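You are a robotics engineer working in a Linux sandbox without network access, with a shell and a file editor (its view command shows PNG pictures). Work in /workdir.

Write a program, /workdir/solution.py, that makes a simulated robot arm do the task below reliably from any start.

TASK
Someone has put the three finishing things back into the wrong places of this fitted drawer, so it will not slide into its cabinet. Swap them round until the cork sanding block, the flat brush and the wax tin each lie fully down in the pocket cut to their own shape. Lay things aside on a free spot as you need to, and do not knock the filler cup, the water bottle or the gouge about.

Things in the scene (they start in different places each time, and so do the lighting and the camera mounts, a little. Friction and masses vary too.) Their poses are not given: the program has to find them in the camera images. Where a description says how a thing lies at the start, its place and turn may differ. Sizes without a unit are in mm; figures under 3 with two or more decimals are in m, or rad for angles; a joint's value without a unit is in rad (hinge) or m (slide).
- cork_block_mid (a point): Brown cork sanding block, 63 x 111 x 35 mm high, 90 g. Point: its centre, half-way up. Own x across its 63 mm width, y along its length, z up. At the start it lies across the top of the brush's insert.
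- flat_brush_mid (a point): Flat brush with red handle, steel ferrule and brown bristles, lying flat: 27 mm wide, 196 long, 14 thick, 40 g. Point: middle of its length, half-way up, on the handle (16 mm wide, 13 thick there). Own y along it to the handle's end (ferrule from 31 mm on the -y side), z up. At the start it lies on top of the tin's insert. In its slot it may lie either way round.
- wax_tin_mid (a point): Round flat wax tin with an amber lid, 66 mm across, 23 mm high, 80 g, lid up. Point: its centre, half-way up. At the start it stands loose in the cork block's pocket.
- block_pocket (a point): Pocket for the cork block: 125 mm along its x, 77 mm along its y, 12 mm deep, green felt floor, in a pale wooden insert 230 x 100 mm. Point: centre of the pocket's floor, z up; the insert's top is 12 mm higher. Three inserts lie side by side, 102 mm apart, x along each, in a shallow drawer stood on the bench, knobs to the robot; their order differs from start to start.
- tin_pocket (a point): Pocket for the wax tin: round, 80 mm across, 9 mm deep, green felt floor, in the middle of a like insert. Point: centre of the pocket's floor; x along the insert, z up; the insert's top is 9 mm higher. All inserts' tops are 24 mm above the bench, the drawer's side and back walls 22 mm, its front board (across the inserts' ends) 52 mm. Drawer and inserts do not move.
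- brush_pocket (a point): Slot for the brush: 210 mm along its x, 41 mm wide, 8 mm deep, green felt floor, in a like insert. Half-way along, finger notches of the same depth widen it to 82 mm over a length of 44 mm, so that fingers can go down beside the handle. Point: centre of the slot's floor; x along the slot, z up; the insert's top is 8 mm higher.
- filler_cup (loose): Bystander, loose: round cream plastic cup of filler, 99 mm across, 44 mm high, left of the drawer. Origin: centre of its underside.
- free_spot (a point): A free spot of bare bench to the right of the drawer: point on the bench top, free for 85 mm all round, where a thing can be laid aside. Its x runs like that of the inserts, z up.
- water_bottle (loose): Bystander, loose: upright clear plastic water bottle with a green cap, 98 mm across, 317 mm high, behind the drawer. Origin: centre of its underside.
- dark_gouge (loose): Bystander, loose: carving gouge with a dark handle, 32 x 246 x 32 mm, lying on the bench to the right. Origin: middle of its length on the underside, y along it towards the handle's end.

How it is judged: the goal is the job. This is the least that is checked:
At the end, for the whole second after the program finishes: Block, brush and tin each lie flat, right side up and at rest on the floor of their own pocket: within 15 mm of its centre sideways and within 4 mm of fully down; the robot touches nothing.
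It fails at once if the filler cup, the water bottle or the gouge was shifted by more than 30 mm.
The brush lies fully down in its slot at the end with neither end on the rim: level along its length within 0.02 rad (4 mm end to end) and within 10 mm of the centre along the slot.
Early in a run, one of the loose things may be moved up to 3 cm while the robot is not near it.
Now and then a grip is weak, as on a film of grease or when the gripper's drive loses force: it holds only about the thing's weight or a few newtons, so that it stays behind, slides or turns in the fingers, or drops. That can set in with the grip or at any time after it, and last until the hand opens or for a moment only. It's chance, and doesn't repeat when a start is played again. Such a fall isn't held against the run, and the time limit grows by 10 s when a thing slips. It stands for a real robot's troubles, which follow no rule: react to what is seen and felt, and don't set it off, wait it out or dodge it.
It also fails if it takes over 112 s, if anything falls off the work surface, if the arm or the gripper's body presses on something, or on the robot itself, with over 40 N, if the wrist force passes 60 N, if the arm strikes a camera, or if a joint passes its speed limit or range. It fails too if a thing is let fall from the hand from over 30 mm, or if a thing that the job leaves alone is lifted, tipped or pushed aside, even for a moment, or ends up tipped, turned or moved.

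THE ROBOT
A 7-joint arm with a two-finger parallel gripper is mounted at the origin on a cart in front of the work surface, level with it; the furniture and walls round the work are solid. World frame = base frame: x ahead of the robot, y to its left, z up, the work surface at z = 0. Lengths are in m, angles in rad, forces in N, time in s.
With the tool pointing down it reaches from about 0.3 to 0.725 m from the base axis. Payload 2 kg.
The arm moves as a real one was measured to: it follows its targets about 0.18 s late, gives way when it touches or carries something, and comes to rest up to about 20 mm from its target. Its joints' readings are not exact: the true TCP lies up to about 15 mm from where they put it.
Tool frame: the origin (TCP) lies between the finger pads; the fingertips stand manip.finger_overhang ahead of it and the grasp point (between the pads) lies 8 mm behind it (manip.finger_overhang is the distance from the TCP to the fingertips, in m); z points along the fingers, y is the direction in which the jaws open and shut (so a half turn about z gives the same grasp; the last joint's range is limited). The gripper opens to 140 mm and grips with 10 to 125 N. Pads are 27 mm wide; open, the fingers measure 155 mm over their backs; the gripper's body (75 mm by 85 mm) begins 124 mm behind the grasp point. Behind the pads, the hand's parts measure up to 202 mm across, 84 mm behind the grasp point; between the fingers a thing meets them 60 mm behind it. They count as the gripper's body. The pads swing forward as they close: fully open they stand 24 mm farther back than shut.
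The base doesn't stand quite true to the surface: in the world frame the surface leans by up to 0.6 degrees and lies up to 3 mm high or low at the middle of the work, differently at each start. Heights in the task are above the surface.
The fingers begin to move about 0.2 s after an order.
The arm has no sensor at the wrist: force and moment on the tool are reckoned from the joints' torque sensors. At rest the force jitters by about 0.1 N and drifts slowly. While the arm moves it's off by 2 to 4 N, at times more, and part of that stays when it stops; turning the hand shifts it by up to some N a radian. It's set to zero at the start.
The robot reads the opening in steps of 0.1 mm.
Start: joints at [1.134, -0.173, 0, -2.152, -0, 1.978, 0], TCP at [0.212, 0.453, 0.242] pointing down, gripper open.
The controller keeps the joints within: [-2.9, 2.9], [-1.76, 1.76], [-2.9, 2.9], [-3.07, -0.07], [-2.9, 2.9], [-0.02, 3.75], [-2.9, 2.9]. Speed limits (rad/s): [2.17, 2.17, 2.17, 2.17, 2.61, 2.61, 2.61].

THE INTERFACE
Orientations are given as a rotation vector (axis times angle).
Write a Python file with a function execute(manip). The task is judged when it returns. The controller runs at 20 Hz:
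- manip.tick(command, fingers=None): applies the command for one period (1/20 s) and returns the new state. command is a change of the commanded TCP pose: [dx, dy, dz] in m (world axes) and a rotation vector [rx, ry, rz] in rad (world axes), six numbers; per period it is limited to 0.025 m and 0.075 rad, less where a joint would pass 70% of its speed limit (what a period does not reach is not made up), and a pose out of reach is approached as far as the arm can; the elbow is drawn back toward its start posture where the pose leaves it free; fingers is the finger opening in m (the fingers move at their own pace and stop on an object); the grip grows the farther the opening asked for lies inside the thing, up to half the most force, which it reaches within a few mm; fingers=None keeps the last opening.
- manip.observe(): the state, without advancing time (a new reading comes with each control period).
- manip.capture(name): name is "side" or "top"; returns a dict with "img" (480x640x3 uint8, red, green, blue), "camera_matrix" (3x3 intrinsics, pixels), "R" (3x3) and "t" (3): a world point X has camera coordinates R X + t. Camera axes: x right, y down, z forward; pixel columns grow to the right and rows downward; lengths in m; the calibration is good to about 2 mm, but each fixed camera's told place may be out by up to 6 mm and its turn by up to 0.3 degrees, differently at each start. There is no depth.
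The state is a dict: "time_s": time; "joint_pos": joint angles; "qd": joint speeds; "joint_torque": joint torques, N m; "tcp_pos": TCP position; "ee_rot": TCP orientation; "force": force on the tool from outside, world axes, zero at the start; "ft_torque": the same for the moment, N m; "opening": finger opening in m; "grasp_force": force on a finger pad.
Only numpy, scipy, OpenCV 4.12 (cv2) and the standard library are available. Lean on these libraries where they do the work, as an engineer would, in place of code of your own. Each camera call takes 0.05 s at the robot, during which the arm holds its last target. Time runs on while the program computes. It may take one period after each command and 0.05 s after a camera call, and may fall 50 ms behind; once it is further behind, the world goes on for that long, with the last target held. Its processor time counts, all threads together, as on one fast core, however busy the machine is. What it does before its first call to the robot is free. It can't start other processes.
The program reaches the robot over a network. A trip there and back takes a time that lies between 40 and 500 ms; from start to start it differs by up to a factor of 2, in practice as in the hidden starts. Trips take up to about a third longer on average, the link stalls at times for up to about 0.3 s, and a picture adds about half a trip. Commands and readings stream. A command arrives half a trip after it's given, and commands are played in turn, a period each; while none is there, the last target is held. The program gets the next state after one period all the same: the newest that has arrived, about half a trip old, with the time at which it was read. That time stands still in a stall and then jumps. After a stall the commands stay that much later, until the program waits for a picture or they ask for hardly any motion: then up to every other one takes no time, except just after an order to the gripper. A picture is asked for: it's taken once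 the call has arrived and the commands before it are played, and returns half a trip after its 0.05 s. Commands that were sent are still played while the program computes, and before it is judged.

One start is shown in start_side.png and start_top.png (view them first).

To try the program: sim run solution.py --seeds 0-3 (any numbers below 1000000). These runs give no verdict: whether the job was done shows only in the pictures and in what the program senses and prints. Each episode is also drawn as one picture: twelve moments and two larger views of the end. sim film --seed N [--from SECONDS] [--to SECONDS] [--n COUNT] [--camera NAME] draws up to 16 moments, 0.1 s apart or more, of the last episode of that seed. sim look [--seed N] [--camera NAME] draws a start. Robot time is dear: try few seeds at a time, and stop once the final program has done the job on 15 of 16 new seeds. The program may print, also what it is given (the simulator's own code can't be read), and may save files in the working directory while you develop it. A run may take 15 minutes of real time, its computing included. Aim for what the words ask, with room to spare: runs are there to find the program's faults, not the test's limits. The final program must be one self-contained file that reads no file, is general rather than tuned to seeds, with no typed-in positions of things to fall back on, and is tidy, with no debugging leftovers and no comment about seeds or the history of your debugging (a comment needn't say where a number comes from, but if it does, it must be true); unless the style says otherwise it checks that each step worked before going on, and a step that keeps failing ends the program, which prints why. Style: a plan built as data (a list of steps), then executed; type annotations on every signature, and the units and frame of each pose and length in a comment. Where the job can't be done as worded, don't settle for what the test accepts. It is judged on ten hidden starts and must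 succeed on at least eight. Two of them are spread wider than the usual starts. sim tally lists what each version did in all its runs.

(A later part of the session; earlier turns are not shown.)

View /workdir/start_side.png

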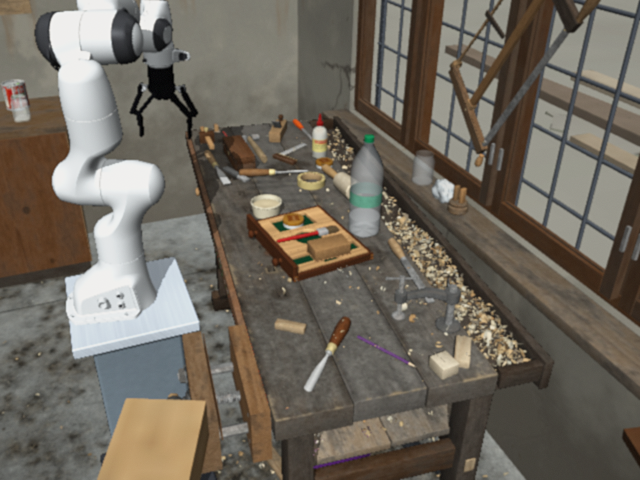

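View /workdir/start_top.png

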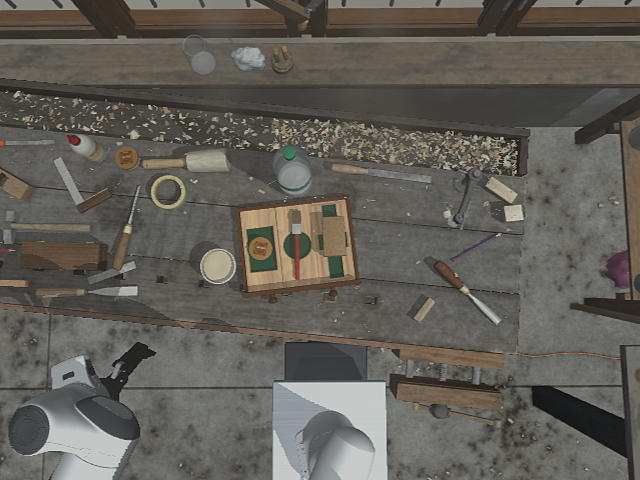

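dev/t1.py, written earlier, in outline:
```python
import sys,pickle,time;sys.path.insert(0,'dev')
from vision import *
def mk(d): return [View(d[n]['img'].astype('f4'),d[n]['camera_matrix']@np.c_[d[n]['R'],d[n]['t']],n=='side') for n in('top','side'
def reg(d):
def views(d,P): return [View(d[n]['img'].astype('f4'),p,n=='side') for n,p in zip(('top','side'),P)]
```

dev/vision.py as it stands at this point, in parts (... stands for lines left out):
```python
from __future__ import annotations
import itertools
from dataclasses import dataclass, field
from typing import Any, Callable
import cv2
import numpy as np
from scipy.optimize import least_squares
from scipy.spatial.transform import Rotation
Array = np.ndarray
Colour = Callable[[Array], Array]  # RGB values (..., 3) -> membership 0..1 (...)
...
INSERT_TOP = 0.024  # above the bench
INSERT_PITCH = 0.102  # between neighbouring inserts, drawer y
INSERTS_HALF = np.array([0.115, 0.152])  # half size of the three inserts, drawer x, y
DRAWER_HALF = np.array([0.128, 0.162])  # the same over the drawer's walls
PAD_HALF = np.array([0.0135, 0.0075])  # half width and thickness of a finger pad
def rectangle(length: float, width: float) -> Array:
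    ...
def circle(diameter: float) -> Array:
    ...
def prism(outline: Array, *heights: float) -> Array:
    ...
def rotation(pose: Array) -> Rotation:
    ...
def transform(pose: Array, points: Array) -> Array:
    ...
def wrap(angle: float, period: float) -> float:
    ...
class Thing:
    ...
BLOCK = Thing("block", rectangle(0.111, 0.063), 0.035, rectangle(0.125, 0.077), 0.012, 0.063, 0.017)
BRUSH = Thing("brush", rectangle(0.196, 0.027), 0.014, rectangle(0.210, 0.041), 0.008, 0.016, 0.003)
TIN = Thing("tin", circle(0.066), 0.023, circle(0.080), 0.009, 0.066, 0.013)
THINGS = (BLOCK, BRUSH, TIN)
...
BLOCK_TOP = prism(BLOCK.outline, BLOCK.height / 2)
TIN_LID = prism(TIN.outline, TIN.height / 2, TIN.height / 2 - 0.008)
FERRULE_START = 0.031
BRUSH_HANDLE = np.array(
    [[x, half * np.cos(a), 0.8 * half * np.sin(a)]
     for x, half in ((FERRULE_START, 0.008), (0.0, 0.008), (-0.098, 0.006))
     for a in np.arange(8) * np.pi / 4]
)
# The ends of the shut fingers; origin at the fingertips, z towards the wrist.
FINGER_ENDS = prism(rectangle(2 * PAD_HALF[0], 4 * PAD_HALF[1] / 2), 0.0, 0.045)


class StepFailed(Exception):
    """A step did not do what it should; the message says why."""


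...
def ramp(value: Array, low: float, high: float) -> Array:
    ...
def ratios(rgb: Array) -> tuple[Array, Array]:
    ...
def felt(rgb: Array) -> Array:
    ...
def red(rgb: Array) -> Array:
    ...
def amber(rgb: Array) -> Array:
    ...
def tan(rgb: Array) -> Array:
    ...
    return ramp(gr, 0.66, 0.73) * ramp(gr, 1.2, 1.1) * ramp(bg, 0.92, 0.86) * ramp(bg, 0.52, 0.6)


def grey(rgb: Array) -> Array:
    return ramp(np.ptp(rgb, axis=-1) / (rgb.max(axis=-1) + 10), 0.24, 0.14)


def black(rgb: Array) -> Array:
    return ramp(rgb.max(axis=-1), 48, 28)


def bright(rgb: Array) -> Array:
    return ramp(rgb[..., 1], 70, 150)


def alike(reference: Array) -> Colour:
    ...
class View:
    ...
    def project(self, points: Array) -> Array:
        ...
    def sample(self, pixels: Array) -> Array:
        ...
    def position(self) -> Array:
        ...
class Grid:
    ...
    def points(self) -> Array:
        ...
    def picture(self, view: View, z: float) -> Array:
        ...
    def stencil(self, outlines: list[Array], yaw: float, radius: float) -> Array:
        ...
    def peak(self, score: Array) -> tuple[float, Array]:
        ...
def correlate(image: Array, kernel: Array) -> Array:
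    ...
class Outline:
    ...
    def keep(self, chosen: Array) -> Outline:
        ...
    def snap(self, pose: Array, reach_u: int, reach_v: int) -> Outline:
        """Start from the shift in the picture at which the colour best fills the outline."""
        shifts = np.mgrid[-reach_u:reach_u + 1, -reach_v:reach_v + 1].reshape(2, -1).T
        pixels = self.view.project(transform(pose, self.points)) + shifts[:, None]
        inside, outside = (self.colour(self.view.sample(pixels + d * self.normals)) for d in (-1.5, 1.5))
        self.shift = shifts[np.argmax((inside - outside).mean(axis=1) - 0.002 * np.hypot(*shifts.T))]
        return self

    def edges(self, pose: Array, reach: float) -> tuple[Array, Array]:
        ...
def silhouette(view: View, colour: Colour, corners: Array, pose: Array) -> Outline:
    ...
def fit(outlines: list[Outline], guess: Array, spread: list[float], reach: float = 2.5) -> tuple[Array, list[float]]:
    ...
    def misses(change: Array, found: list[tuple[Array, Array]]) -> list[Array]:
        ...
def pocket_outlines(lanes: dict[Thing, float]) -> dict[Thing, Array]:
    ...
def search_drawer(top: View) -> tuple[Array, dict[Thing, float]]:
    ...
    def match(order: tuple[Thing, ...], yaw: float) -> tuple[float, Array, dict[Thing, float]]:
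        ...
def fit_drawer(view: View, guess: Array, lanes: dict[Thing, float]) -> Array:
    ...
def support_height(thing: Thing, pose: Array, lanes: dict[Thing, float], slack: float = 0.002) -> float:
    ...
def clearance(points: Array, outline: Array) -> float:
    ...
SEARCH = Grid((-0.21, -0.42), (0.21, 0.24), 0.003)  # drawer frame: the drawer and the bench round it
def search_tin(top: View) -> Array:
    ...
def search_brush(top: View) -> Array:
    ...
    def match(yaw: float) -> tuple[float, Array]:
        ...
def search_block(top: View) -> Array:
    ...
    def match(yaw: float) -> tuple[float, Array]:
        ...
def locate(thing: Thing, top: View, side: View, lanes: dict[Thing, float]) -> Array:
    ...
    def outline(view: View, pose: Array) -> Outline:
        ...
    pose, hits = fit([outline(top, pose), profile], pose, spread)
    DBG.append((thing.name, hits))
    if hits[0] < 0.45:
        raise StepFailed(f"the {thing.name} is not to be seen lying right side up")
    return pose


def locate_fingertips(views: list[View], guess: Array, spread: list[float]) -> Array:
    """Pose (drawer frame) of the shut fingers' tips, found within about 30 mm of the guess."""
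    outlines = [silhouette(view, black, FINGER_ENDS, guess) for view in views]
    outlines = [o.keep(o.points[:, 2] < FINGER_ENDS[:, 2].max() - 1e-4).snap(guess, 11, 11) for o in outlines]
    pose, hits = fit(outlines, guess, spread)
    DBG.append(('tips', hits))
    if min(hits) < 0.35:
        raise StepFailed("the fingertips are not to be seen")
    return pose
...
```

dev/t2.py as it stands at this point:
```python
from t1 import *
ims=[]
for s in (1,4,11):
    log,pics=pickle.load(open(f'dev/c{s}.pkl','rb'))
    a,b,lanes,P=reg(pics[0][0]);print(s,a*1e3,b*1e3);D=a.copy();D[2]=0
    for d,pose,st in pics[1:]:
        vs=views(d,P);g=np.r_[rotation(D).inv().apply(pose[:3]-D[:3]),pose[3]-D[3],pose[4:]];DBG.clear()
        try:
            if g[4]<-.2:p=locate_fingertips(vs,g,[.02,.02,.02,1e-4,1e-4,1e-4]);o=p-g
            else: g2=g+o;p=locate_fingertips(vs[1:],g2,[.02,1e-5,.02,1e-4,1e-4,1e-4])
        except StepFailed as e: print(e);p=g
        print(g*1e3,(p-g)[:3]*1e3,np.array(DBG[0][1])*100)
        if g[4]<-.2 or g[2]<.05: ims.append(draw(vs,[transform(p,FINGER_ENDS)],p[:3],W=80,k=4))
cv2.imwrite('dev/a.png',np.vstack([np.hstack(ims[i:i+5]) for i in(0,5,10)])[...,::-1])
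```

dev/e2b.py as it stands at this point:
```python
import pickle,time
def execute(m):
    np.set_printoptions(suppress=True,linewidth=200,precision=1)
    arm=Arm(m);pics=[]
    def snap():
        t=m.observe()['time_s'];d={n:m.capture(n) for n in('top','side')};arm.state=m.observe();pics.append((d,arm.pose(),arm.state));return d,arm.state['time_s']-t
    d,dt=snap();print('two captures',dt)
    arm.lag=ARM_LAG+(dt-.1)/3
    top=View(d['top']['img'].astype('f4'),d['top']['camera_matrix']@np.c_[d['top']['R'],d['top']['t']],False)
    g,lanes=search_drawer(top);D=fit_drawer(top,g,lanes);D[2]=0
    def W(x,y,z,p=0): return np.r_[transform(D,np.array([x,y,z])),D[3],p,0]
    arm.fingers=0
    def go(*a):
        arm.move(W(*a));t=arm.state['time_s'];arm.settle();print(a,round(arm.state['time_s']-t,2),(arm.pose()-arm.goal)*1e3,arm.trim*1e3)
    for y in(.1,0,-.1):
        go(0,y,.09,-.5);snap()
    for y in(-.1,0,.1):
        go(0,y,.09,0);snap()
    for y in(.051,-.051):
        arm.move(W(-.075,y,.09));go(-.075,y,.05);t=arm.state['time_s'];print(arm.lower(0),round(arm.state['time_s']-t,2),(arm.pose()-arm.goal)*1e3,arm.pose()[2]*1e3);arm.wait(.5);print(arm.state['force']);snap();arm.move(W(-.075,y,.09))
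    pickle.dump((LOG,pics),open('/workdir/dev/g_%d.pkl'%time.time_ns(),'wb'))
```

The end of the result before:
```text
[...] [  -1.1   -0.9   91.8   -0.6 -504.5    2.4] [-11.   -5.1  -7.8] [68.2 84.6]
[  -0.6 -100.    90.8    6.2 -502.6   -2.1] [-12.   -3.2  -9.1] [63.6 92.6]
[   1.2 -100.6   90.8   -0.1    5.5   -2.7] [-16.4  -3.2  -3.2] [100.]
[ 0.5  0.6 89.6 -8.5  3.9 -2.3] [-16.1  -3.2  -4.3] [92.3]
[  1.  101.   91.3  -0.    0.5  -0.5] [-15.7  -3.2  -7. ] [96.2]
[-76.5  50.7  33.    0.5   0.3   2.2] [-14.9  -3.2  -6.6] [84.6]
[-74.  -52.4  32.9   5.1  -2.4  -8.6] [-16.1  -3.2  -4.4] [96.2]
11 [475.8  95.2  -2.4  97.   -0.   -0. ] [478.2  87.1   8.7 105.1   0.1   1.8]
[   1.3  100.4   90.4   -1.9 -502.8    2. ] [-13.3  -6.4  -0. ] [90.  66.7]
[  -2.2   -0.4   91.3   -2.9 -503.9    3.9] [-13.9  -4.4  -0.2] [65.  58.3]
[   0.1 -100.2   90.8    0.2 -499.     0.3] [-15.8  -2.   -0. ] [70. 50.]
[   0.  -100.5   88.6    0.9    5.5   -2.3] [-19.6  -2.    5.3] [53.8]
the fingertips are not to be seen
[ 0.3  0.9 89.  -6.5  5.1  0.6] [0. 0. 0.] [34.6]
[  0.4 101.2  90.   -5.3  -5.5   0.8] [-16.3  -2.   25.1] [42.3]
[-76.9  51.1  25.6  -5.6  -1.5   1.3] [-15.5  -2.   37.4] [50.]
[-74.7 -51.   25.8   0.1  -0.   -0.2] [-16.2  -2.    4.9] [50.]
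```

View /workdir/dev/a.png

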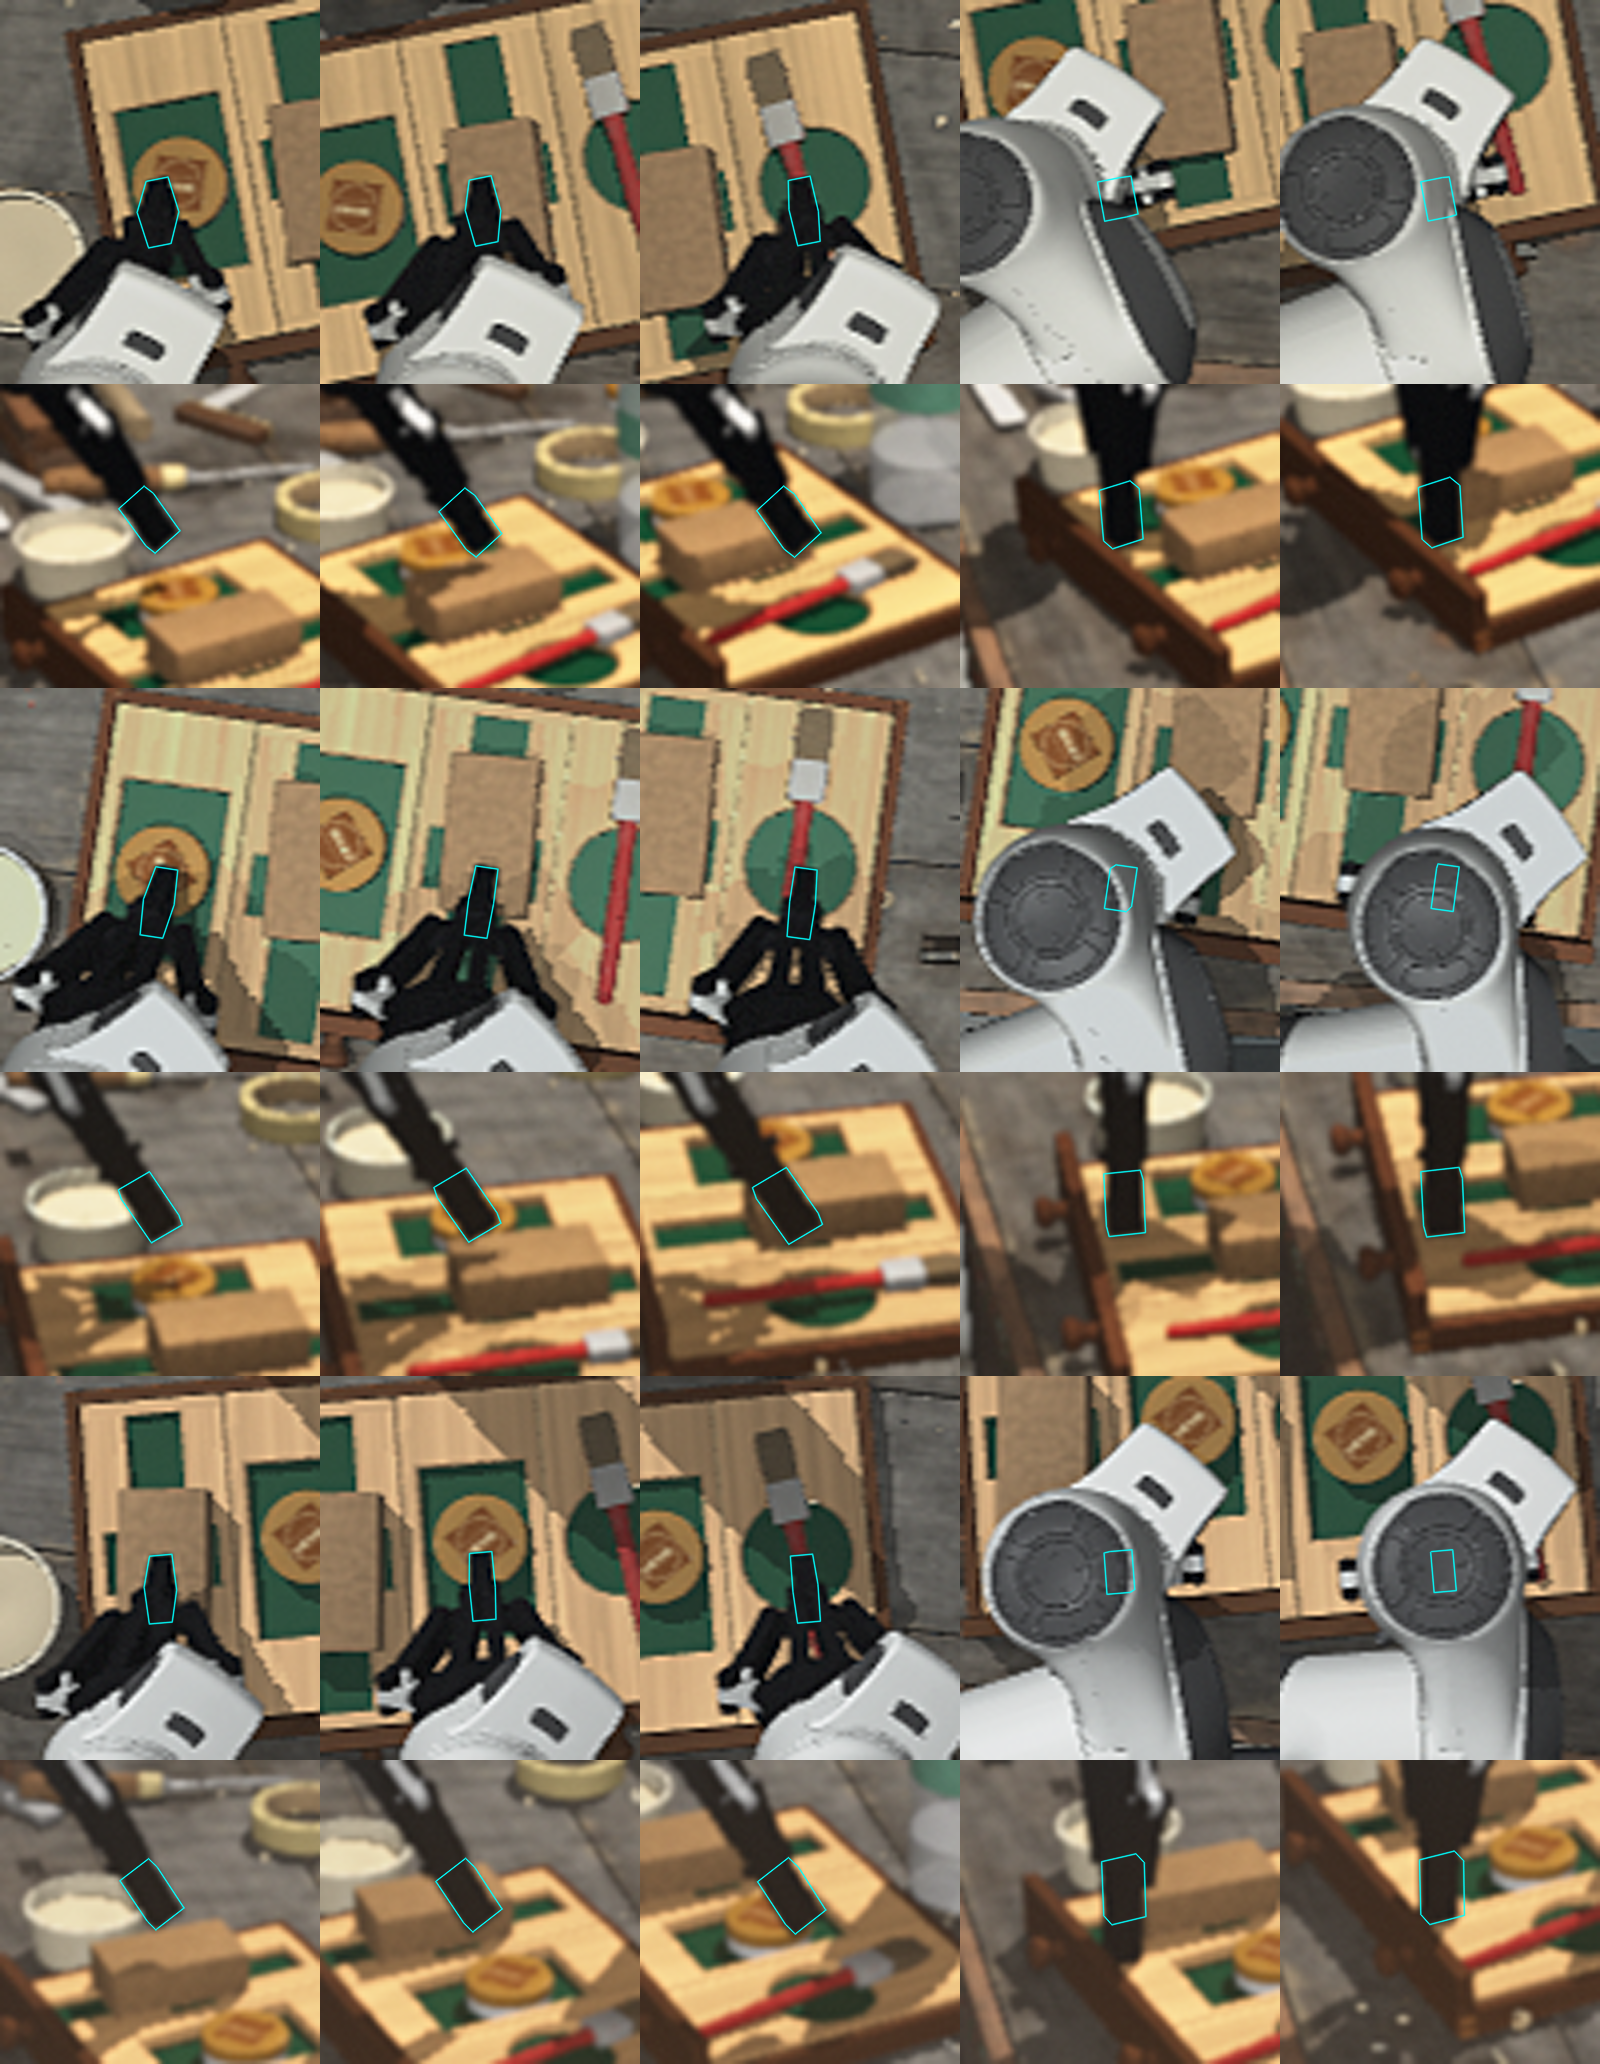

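```bash
cd /workdir; cat > dev/v3.py <<'E'
import pickle,cv2,numpy as np
log,pics=pickle.load(open('dev/e1.pkl','rb'))
def crop(d,n,p,w=70,k=9):
    c=d[n];p=c['camera_matrix']@(c['R']@p+c['t']);u,v=(p[:2]/p[2]).astype(int)
    return cv2.resize((255*(c['img'][v-w//2:v+w//2,u-w//2:u+w//2]/255)**.6).astype('u1'),None,fx=k,fy=k,interpolation=cv2.INTER_CUBIC)
r=[crop(pics[i][0],n,pics[i][1]['tcp_pos']+[0,0,.02]) for i,n in((5,'side'),(0,'side'),(7,'side'))]
log,p=pickle.load(open('dev/c1.pkl','rb'))
r+=[crop(p[i][0],n,p[i][2]['tcp_pos']) for i,n in((3,'side'),(3,'top'),(8,'side'))]
cv2.imwrite('dev/a.png',np.vstack([np.hstack(r[:3]),np.hstack(r[3:])])[...,::-1])
E
python3 dev/v3.py
```

View /workdir/dev/a.png

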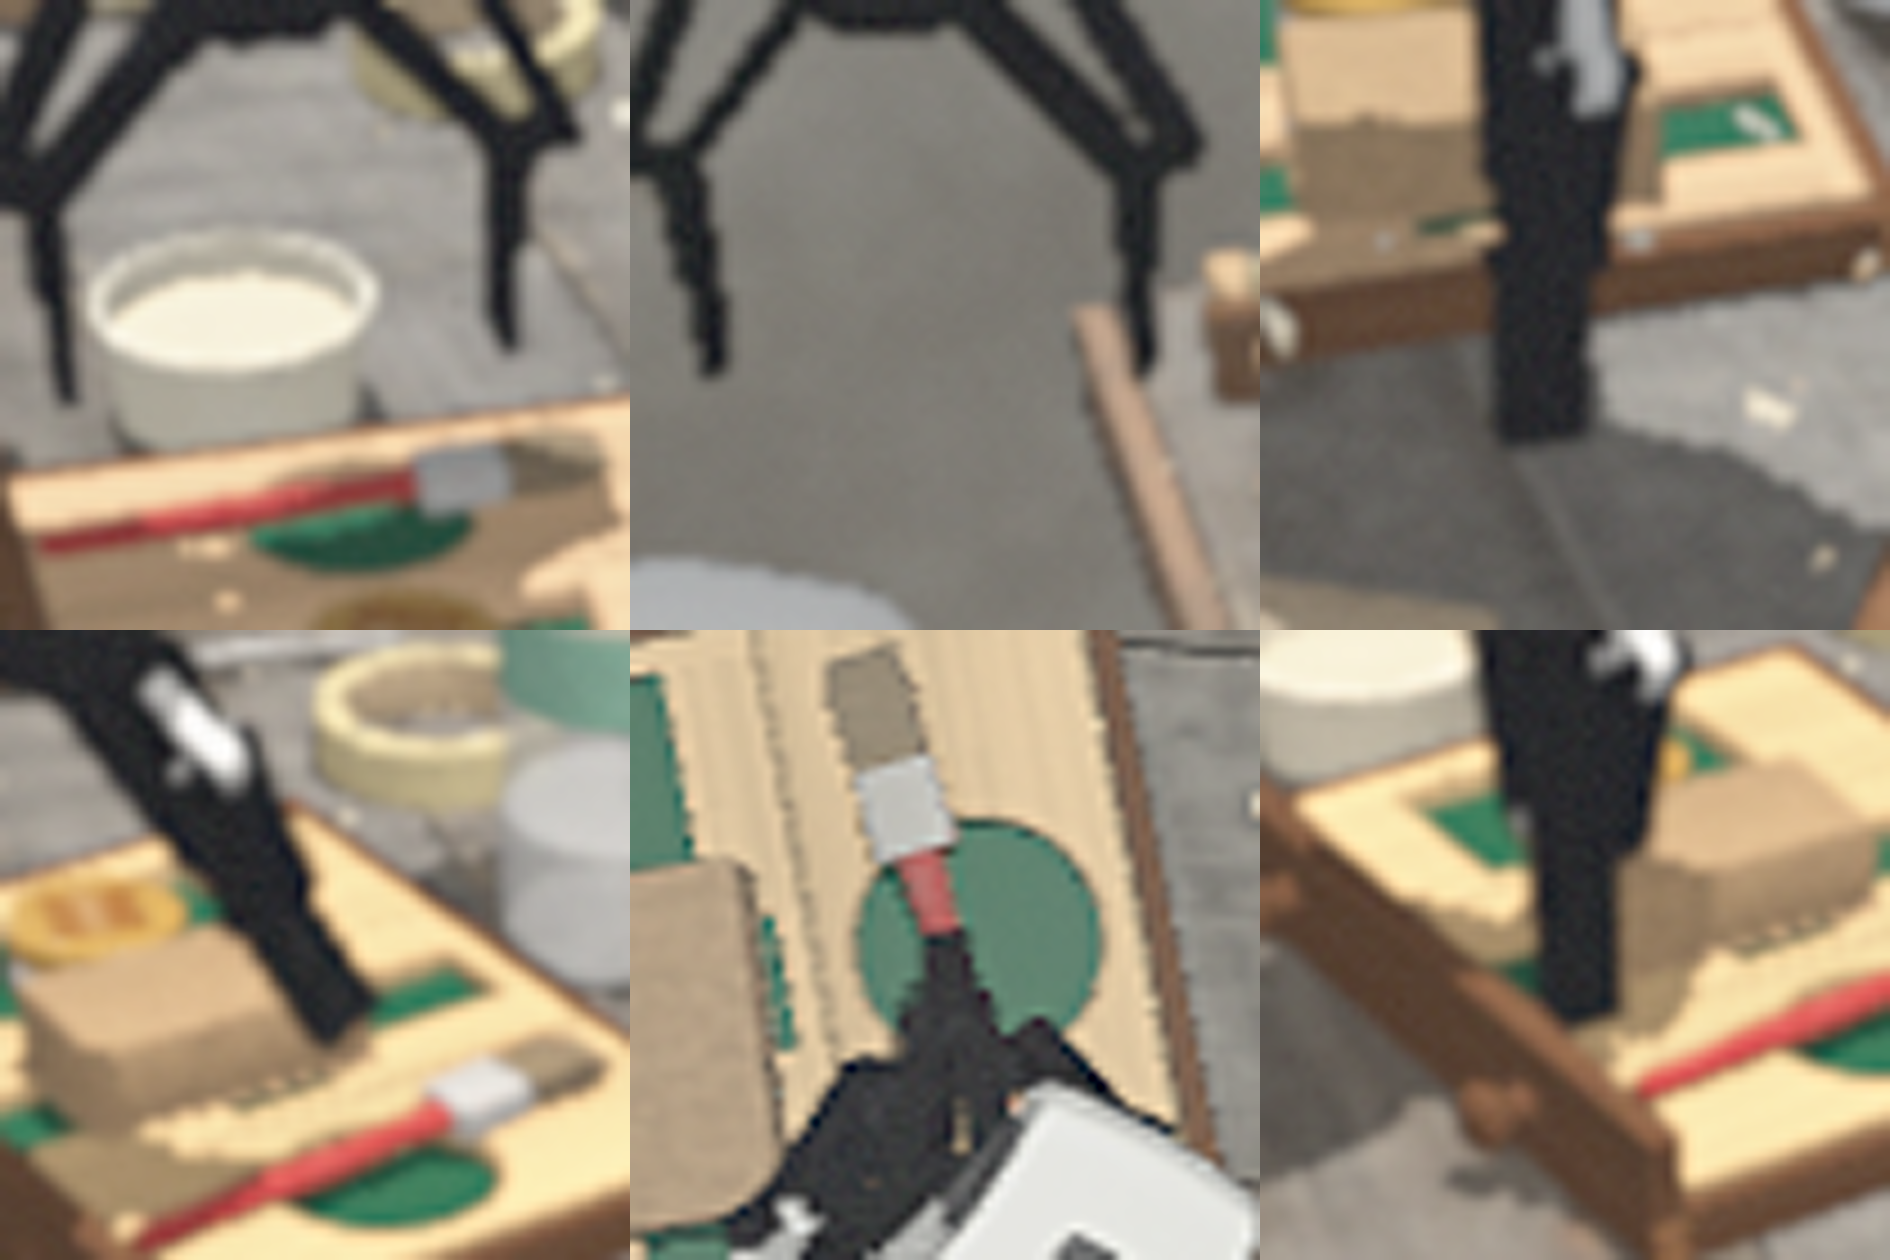

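```bash
cd /workdir; python3 - <<'E'
s=open('dev/vision.py').read()
s=s.replace("FINGER_ENDS = prism(rectangle(2 * PAD_HALF[0], 4 * PAD_HALF[1] / 2), 0.0, 0.045)","FINGER_ENDS = np.vstack([prism(rectangle(0.027, 0.011), 0.0), prism(rectangle(0.027, 0.016), 0.035)])")
s=s.replace('''def black(rgb: Array) -> Array:
    return ramp(rgb.max(axis=-1), 48, 28)
''','''def black(level: float) -> Colour:
    """The gripper, given the brightness it has in the picture."""
    return lambda rgb: ramp(rgb.max(axis=-1), level + 24, level + 8)
''')
i=s.index('def locate_fingertips');
s=s[:i]+'''def find_fingertips(view: View, guess: Array) -> Array:
    """Pixel of the shut fingers' tips, which lie within about 30 mm of the guess (drawer frame)."""
    u, v = view.project(transform(guess, np.array([0, 0, 0.03])))
    around = cv2.blur(cv2.getRectSubPix(view.image, (31, 31), (u, v)), (3, 3))
    outline = silhouette(view, black(np.percentile(around.max(axis=-1), 6)), FINGER_ENDS, guess)
    outline = outline.keep(outline.points[:, 2] < FINGER_ENDS[:, 2].max() - 1e-4)
    pose, (hits,) = fit([outline.snap(guess, 11, 11)], guess, [0.02, 0.02, 0.02, 1e-6, 1e-6, 1e-6])
    DBG.append(hits)
    if hits < 0.5:
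        raise StepFailed("the fingertips are not to be seen")
    return view.project(pose[:3])
DBG=[]
'''
open('dev/vision.py','w').write(s)
E
cat > dev/t2.py <<'E'
from t1 import *
DH=[(0,.333,0),(0,0,-1),(0,.316,1),(.0825,0,1),(-.0825,.384,-1),(0,0,1),(.088,0,1)]
def axes(q):
    R=np.eye(3);p=np.zeros(3);out=[]
    for (a,d,al),t in zip(DH,q):
        p=p+R@[a,0,0];R=R@Rotation.from_euler('XZ',[al*np.pi/2,t]).as_matrix();p=p+R@[0,0,d];out.append((p,R[:,2]))
    return out
def J(q,tip): return np.array([np.cross(z,tip-p) for p,z in axes(q)]).T
for s in (1,4,11):
    log,pics=pickle.load(open(f'dev/c{s}.pkl','rb'))
    a,b,lanes,P=reg(pics[0][0]);D=a.copy();D[2]=0;obs=[];print(s)
    for d,pose,st in pics[1:]:
        vs=views(d,P);g=np.r_[rotation(D).inv().apply(pose[:3]-D[:3]),pose[3]-D[3],pose[4:]];DBG.clear()
        Jd=rotation(D).inv().as_matrix()@J(st['joint_pos'],pose[:3])
        for v in (vs if g[4]<-.2 else vs[1:]):
            try: px=find_fingertips(v,g+[-.01,0,0,0,0,0]);obs.append((g,Jd,v,px))
            except StepFailed: pass
        if g[2]<.05: obs.append((g,Jd,None,None))
        print(g*1e3,np.array(DBG)*100,[ (o[3]-o[2].project(g[:3])) for o in obs if o[0] is g and o[2]], (pose[:3]-axes(st['joint_pos'])[-1][0])@axes(st['joint_pos'])[-1][1])
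    def off(x,g,Jd): return Jd@x[:7]*.01+x[7:10]*.005+np.cross(x[10:13]*.005,g[:3])
    def res(x):
        r=[x*.4]
        for g,Jd,v,px in obs:
            p=g[:3]+off(x,g,Jd)
            r.append([(p[2]-.024)/.002] if v is None else v.project(p+rotation(g).apply([0,0,x[13]*.005]))-px)
        return np.concatenate(r)
    x=least_squares(res,np.zeros(14),loss='soft_l1',f_scale=.4).x
    print('q',x[:7]*10,'c',x[7:10]*5,'rot',x[10:13]*5,'short',x[13]*5);print(res(x)[14:])
    print([off(x,g,Jd)*1e3 for g,Jd,v,px in obs if v and v.oblique])
E
python3 dev/t2.py
```

```text
1
[   0.7  100.6   89.6   -2.4 -500.8    2.1] [88.9 94.7] [array([1.3, 2.7]), array([-2.2,  2.6])] 0.3508659999999996
[  -2.4   -0.7   91.7    4.3 -502.5    0.1] [88.2 40. ] [array([0.8, 2.8])] 0.35086599999999984
[  -1.   -99.9   91.1    0.8 -502.1    2. ] [70.6 50. ] [array([0.3, 3.6]), array([-11.2,  -9.1])] 0.350866
[  2.6 -98.4  89.9   0.1   2.9   5.6] [100.] [array([-5.3,  1.2])] 0.35086599999999984
[ 1.6 -1.  88.7 -2.9  1.9 -2.9] [95.2] [array([-4.7,  1.3])] 0.3508660000000001
[ 1.1 99.2 89.2 -1.9  1.4  1.4] [100.] [array([-4.5,  2. ])] 0.3508659999999997
[-75.8  50.8  30.9  -1.6  -0.2   2.1] [84.2] [array([-4.,  1.])] 0.35086599999999996
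[-74.1 -50.8  30.4  -1.   -0.2   1.1] [75.] [array([-4.7,  1. ])] 0.35086599999999996
q [  2.2   7.7   2.9  -1.9  15.4 -18.6   0. ] c [-1.6  4.1 -0.3] rot [-2.7  0.1 -1.5] short 2.9324461616889606
[-0.1  0.2  0.2 -0.2 -0.   0.3 -0.3  0.4  7.9 11.6  0.3 -0.3  0.1 -0.   0.1 -0.4 -0.3  0.6  0.1  0.1  0.2  0.1]
[array([-6.5, -0.4, -8.6]), array([-8.6,  2.6, -9.1]), array([-11.6,   9.5,  -6.7]), array([-12.3,   7.9,  -7.1]), array([-12.8,   6.5,  -7.6]), array([-12.7,   5. ,  -6.7]), array([-12.4,   6.7,  -6.3])]
4
[   2.5   98.9   90.   -12.2 -500.5    5.4] [ 89.5 100. ] [array([2.8, 3.6]), array([-2.9,  4.2])] 0.35086599999999984
[  -1.1   -0.9   91.8   -0.6 -504.5    2.4] [100. 100.] [array([1.5, 3.8]), array([-3.4,  3.9])] 0.35086599999999984
[  -0.6 -100.    90.8    6.2 -502.6   -2.1] [100.   95.7] [array([0.4, 4.2]), array([-3.8,  4.4])] 0.35086599999999984
[   1.2 -100.6   90.8   -0.1    5.5   -2.7] [100.] [array([-5.7,  2.7])] 0.3508660000000002
[ 0.5  0.6 89.6 -8.5  3.9 -2.3] [95.2] [array([-5.4,  2.8])] 0.35086599999999984
[  1.  101.   91.3  -0.    0.5  -0.5] [52.4] [array([ -4.8, -11. ])] 0.350866
[-76.5  50.7  33.    0.5   0.3   2.2] [95.] [array([-4.8,  3.4])] 0.35086599999999973
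[-74.  -52.4  32.9   5.1  -2.4  -8.6] [85.7] [array([-5.4,  3.1])] 0.35086599999999996
q [  2.8   0.9   2.5  -7.9   8.  -20.    0. ] c [-3.1  0.6 -3.7] rot [ 1.2 -1.5  0. ] short 1.2723545001169745
[-0.3  0.2  0.4 -0.2  0.2  0.3  0.3  0.3 -0.1  0.1 -0.  -0.2  0.1 -0.1  0.1  0.1 -0.1 14.1 -0.1 -0.2  0.1  0.1 -0.1  0. ]
[array([ -8.7,  -7. , -10.1]), array([ -9.7,  -5.6, -10.8]), array([-10.8,  -2.9, -11.5]), array([-15.3,   2.2,  -9.2]), array([-15.6,  -0.1,  -9.2]), array([-15.4,  -1.9,  -9.2]), array([-15.3,  -3. ,  -8.9]), array([-15.6,  -0.6,  -8.9])]
11
[   1.3  100.4   90.4   -1.9 -502.8    2. ] [ 94.1 100. ] [array([3.2, 4.5]), array([-2.9,  2.5])] 0.3508659999999996
[  -2.2   -0.4   91.3   -2.9 -503.9    3.9] [100. 100.] [array([2.2, 4.7]), array([-3.7,  2.7])] 0.35086599999999996
[   0.1 -100.2   90.8    0.2 -499.     0.3] [100.   95.2] [array([1. , 5.6]), array([-4.6,  2.7])] 0.3508659999999999
[   0.  -100.5   88.6    0.9    5.5   -2.3] [91.3] [array([-6.1,  0.9])] 0.3508659999999997
[ 0.3  0.9 89.  -6.5  5.1  0.6] [100.] [array([-5.7,  1.5])] 0.350866
[  0.4 101.2  90.   -5.3  -5.5   0.8] [100.] [array([-5.2,  1.8])] 0.3508659999999999
[-76.9  51.1  25.6  -5.6  -1.5   1.3] [72.7] [array([-5.2,  1.6])] 0.35086599999999996
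[-74.7 -51.   25.8   0.1  -0.   -0.2] [77.3] [array([-5.6, -3.7])] 0.3508659999999997
q [  0.8   1.8   1.3  -4.3  10.2 -21.6  -0. ] c [-6.5 -0.4  2.6] rot [-0.8 -0.1  0.2] short 1.3909310417106053
[-0.2 -0.   0.1  0.1  0.1  0.4  0.1  0.1 -0.1 -0.  -0.1 -0.   0.2  0.   0.2 -0.3  0.1 -0.3 -0.1  0.  -0.1 -0.1  5.   0.1]
[array([-11.8,  -6.9,  -3.9]), array([-13.4,  -4.6,  -4.8]), array([-14.5,  -1.2,  -5.3]), array([-16.6,   3.4,  -1.8]), array([-17.2,   1.4,  -2. ]), array([-17.4,  -0.6,  -2.2]), array([-17.5,  -1.1,  -1.7]), array([-17.3,   1.5,  -1.6])]
```

```bash
cd /workdir; python3 - <<'E'
s=open('dev/vision.py').read()
s=s.replace("level + 24, level + 8","level + 45, level + 10")
s=s.replace("""        self.shift = shifts[np.argmax((inside - outside).mean(axis=1) - 0.002 * np.hypot(*shifts.T))]
""","""        weight = 1 / np.sum(self.normals @ self.normals.T > 0.7, axis=1)  # short sides count as much as long ones
        self.shift = shifts[np.argmax((inside - outside) @ weight / weight.sum() - 0.005 * np.hypot(*shifts.T))]
""")
open('dev/vision.py','w').write(s)
s=open('dev/e2b.py').read()
i=s.index("    for y in(.1,0,-.1)");j=s.index("    pickle.dump")
s=s[:i]+'''    def at(x,y,z,p,yaw=0,roll=0):
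        arm.move(W(x,y,z,p)+[0,0,0,yaw,0,roll]);arm.wait(.6);snap()
    at(0,.1,.085,-.55);at(0,.1,.085,-.35);at(0,-.1,.085,-.55);at(0,-.1,.085,-.35);at(0,-.1,.085,-.75);at(0,-.1,.085,0);at(0,.1,.085,0)
    at(0,0,.1,-.5,.6);at(0,0,.1,-.5,-.6);at(0,0,.1,0,.6);at(0,0,.1,0,-.6);at(0,0,.1,-.45,0,.3);at(0,0,.1,-.45,0,-.3);at(0,0,.085,.15);at(0,-.22,.085,-.4)
    for x,y in((.085,-.051),(.085,.051)):
        arm.move(W(x-.03,y,.09));arm.move(W(x,y,.055));arm.wait(.4);arm.lower(0);arm.wait(.4);snap();arm.move(W(x,y,.09))
'''+s[j:]
open('dev/e2b.py','w').write(s.replace("W(x-.03,y,.09)","W(x,y,.09)"))
E
python3 dev/t2.py | grep -A1 '^q'
cat dev/vision.py dev/arm.py dev/e2b.py > dev/e2.py
for s in 0 14; do sim run dev/e2.py --seeds $s; mv dev/g_*.pkl dev/c$s.pkl; done; sed -i 's/for s in (1,4,11)/for s in map(int,sys.argv[1:])/' dev/t2.py; python3 dev/t2.py 0 14
```

```text
q [  2.2   6.4   3.6  -3.3  19.5 -17.5  -0. ] c [-1.3  3.5 -0.7] rot [-1.7  0.3 -1.2] short 2.100997362252771
[-0.   0.1  0.2 -0.1  0.   0.1 -0.  -0.  -0.2  0.1  0.1  0.1  0.3 -0.1  0.   0.1  0.1 -0.4 -0.3  0.3  0.1  0.1  0.3 -0. ]
--
q [  3.8   3.1   2.4  -7.7   7.  -20.5  -0. ] c [-2.7  0.3 -2.9] rot [-0.6 -1.6  0.4] short 0.9959932495999653
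[-0.3  0.2  0.3 -0.1  0.1  0.2  0.2  0.3 -0.1  0.1  0.  -0.   0.1 -0.   0.1  0.3  0.1 -0.1 -0.1 -0.   0.  -0.  -0.1  0.1]
--
q [  0.6   1.5   1.5  -4.3  10.8 -21.1  -0. ] c [-6.8 -0.5  2.4] rot [-0.6 -0.2  0.2] short 0.9524717953982177
[-0.2 -0.   0.1  0.   0.1  0.4  0.1  0.2 -0.1 -0.1 -0.1 -0.1  0.2  0.1  0.2 -0.2  0.  -0.3 -0.2  0.1 -0.1 -0.   0.2  0.1]
seed 0: stopped at 8.99 s: the arm or the gripper's body pressed on something with over 40 N (8.99 s, 0.3 s of it while the program computed)
  peaks (forces smoothed over 0.04 s; joint_speed as a share of its limit): {'wrist_N': 15.07, 'joint_speed': 0.71}
  printed:
    two captures 0.2417
seed 0 drawn, picture: /workdir/pics/film_23_0.png
1 run
seed 14: ran (44.3 s, 0.33 s of it while the program computed)
  peaks (forces smoothed over 0.04 s; joint_speed as a share of its limit): {'wrist_N': 18.43, 'joint_speed': 0.72}
  printed:
    two captures 0.225
seed 14 drawn, picture: /workdir/pics/film_24_14.png
1 run
mv: cannot stat 'dev/g_*.pkl': No such file or directory
Traceback (most recent call last):
  File "/workdir/dev/t2.py", line 10, in <module>
    log,pics=pickle.load(open(f'dev/c{s}.pkl','rb'))
                         ~~~~^^^^^^^^^^^^^^^^^^^^^^
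FileNotFoundError: [Errno 2] No such file or directory: 'dev/c0.pkl'
```

```bash
cd /workdir; sim film --seed 0 --from 7 --to 9 --n 6 --camera side;  python3 dev/t2.py 14; python3 - <<'E'
import pickle,numpy as np
np.set_printoptions(suppress=True,linewidth=200,precision=2)
for s in (4,14):
  log,pics=pickle.load(open(f'dev/c{s}.pkl','rb'))
  for d,p,st in pics: print(p,st['joint_pos'])
E
```

```text
picture: /workdir/pics/part_0_0.png
14
[  -7.5   97.9   83.1   17.5 -533.1  -19.9] [ 77.8 100. ] [array([0.8, 2.2]), array([-2.4,  1.7])] 0.35086599999999996
[  -2.5  102.7   87.2    3.1 -434.     0.1] [ 88.2 100. ] [array([0.5, 3.2]), array([-3.1,  2.1])] 0.3508659999999998
[  -3.6  -98.3   85.    -9.8 -606.1   -2.8] [100. 100.] [array([-0.8,  3.1]), array([-3.6,  2.4])] 0.3508659999999999
[   2.7  -96.8   88.2   26.4 -543.9  -15.1] [ 90.9 100. ] [array([-1.,  3.]), array([-3.5,  2.1])] 0.3508659999999999
[   3.2  -93.7   91.3   12.  -740.6    3.3] [100.   81.8] [array([-0.6,  2.9]), array([-3.4,  2.9])] 0.35086600000000007
[  10.9  -96.   102.6   16.  -262.3   -7.3] [100. 100.] [array([-3.1,  3.7]), array([-4.8,  1.3])] 0.3508659999999999
[   9.3  100.4  101.9   29.  -261.9  -13.5] [ 35.7 100. ] [array([-4. ,  1.9])] 0.350866
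[  10.7    9.7  114.7  542.2 -682.2   -4.4] [ 69.2 100. ] [array([-3.9,  0.7]), array([-3.8,  1.7])] 0.3508660000000001
[  15.9   15.   124.4 -177.2 -712.6  -10.1] [ 73.3 100. ] [array([0.9, 2.9]), array([-3. ,  2.3])] 0.35086600000000023
[  17.2   13.3  128.9  738.7 -320.    76.2] [ 60. 100.] [array([-3.7,  4.5]), array([-4.6,  0.1])] 0.35086600000000023
[  19.3   14.5  126.4 -448.4 -304.    92.2] [ 87.5 100. ] [array([-1.5,  4.2]), array([-4.6,  1.7])] 0.3508659999999999
[  18.4    7.3  127.7  -36.8 -676.8  314.5] [ 61.9 100. ] [array([-2.4,  1.6]), array([-3.8,  2.5])] 0.35086599999999984
[  20.1   12.   138.    82.4 -693.9  -21.9] [ 64.3 100. ] [array([-0.2,  2.9]), array([-3.3,  2.8])] 0.35086599999999984
[  23.5    5.8  122.1  -38.3 -123.4  295.5] [100.] [array([-4.7,  0.9])] 0.35086600000000007
[  18.3 -209.3  123.2  -36.  -649.8  324.5] [86.4 94.4] [array([-4.8,  1. ]), array([-3.8, -0.8])] 0.35086600000000046
[  93.1  -53.4   47.9    0.6 -241.4  273.9] [71.4 84.2] [array([-4.4,  3.4]), array([-4.8, -1.8])] 0.35086600000000023
[  94.3   51.1   49.     1.  -239.8  278.8] [ 85.7 100. ] [array([-3. ,  3.9]), array([-4.5,  0.8])] 0.35086600000000007
q [  4.7   4.6   0.1  -9.   22.2 -15.2   0. ] c [ 1.3  4.9 -1. ] rot [ 5.1  7.2 -0.6] short 3.69600122364756
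[-0.3  0.3  0.3  0.3 -0.3  0.3  0.2  0.2 -0.4  0.2  0.3 -0.1 -0.5  0.2  0.2 -0.  -0.2  0.5  0.1 -0.  -0.1  0.2  0.3 -0.1  0.3  0.   1.8  3.1 -0.1  0.3 -0.4  0.5  0.3  0.6  0.2 -0.7  0.3  0.4 -0.5
 -0.1  0.6  0.2  0.5  2.2 -0.  -0.  -0.1  0.8  0.1  0.6  0.5 -0.9 -0.7  0.3  0.6 -0.4  0.1  0.1  0.3  1.9  7.5 -0.2  0.2  0.1 -0.1  7.9]
[array([-5. , -0.2, -8.3]), array([-7.3,  1.2, -9.8]), array([ -5.9,   3.8, -10.8]), array([ -5.9,   4.6, -10.6]), array([ -5.9,   2.7, -11.6]), array([ -8.3,   9.2, -10.2]), array([-9.3,  4.1, -9.8]), array([ -7. ,   8.2, -10.9]), array([ -6. ,  -0.7, -10.4]), array([-7.9, 11.3, -8.2]), array([ -8.5,   6.2, -10.9]), array([ -6.6,   7.3, -11.8]), array([ -6.5,   2.1, -12.7]), array([-7.3, 12.6, -7.7]), array([ 0.3, 15.1, -6.6]), array([-7.2, 13.8, -8.9]), array([-8.9, 11.4, -9.2])]
[ 0.21  0.45  0.23  1.13  0.   -0.  ] [ 1.13 -0.17  0.   -2.15  0.    1.98 -0.  ]
[ 0.47  0.18  0.09 -0.19 -0.5   0.01] [ 0.17 -0.2   0.24 -2.73 -0.89  2.85  1.42]
[ 0.45  0.08  0.09 -0.17 -0.5   0.  ] [ 0.1  -0.37  0.04 -2.92 -0.92  2.97  1.2 ]
[ 0.43 -0.02  0.09 -0.17 -0.5  -0.  ] [ 0.03 -0.45 -0.25 -3.02 -0.98  3.04  0.9 ]
[ 0.44 -0.02  0.09 -0.17  0.01 -0.  ] [ 0.26 -0.19 -0.29 -2.55 -0.08  2.36  0.2 ]
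[ 0.45  0.08  0.09 -0.18  0.   -0.  ] [ 0.26 -0.11 -0.08 -2.48 -0.01  2.36  0.37]
[ 0.47  0.18  0.09 -0.17  0.   -0.  ] [ 0.33  0.    0.04 -2.33 -0.    2.34  0.54]
[ 0.39  0.15  0.03 -0.17  0.    0.  ] [ 0.34 -0.13  0.02 -2.68  0.01  2.55  0.53]
[ 0.37  0.04  0.03 -0.17 -0.   -0.01] [ 0.17 -0.24 -0.05 -2.8  -0.04  2.56  0.32]
[0.21 0.45 0.23 1.13 0.   0.  ] [ 1.13 -0.17  0.   -2.15  0.    1.98  0.  ]
[ 0.46  0.16  0.08  0.1  -0.53 -0.02] [-0.26 -0.29  0.56 -2.9  -0.72  3.17  0.96]
[ 0.47  0.17  0.09  0.08 -0.43  0.  ] [ 0.16 -0.24  0.18 -2.82 -0.46  2.99  0.7 ]
[ 0.48 -0.03  0.09  0.07 -0.61 -0.  ] [-0.09 -0.2  -0.27 -2.99 -0.75  3.42  0.34]
[ 0.49 -0.03  0.09  0.11 -0.54 -0.02] [ 0.34 -0.26 -0.7  -2.9  -0.9   3.22  0.43]
[ 0.49 -0.03  0.09  0.09 -0.74  0.  ] [-0.19 -0.1  -0.15 -3.07 -0.52  3.72  0.11]
[ 0.49 -0.03  0.1   0.1  -0.26 -0.01] [ 0.65 -0.31 -0.78 -2.66 -0.36  2.67  0.08]
[ 0.48  0.17  0.1   0.11 -0.26 -0.01] [ 0.57 -0.19 -0.22 -2.62 -0.26  2.67  0.46]
[ 0.49  0.08  0.11  0.62 -0.68 -0.  ] [ 0.92 -0.56 -1.16 -2.97 -0.33  3.19 -0.59]
[ 0.49  0.08  0.12 -0.1  -0.71 -0.01] [-0.45 -0.44  0.89 -3.03  0.22  3.36  0.37]
[ 0.49  0.08  0.13  0.82 -0.32  0.08] [ 0.74 -0.27 -0.72 -2.55  0.17  2.5  -0.94]
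[ 0.49  0.08  0.13 -0.37 -0.3   0.09] [ 0.12 -0.29  0.08 -2.68 -0.14  2.7   0.67]
[ 0.49  0.07  0.13  0.04 -0.68  0.31] [ 0.88 -0.53 -1.07 -3.01 -0.24  3.31 -0.18]
[ 0.49  0.08  0.14  0.16 -0.69 -0.02] [ 0.12 -0.37  0.1  -3.04  0.12  3.37 -0.06]
[ 0.5   0.07  0.12  0.04 -0.12  0.3 ] [ 0.4  -0.14 -0.4  -2.46  0.37  2.4  -0.33]
[ 0.51 -0.14  0.12  0.04 -0.65  0.32] [ 0.15 -0.18 -0.68 -2.6   1.07  2.55 -1.58]
[ 0.57  0.02  0.05  0.08 -0.24  0.27] [-0.07  0.16  0.   -2.34  0.63  2.6  -0.71]
[ 0.57  0.12  0.05  0.08 -0.24  0.28] [ 0.04  0.14  0.1  -2.38  0.62  2.7  -0.52]
```

View /workdir/pics/part_0_0.png

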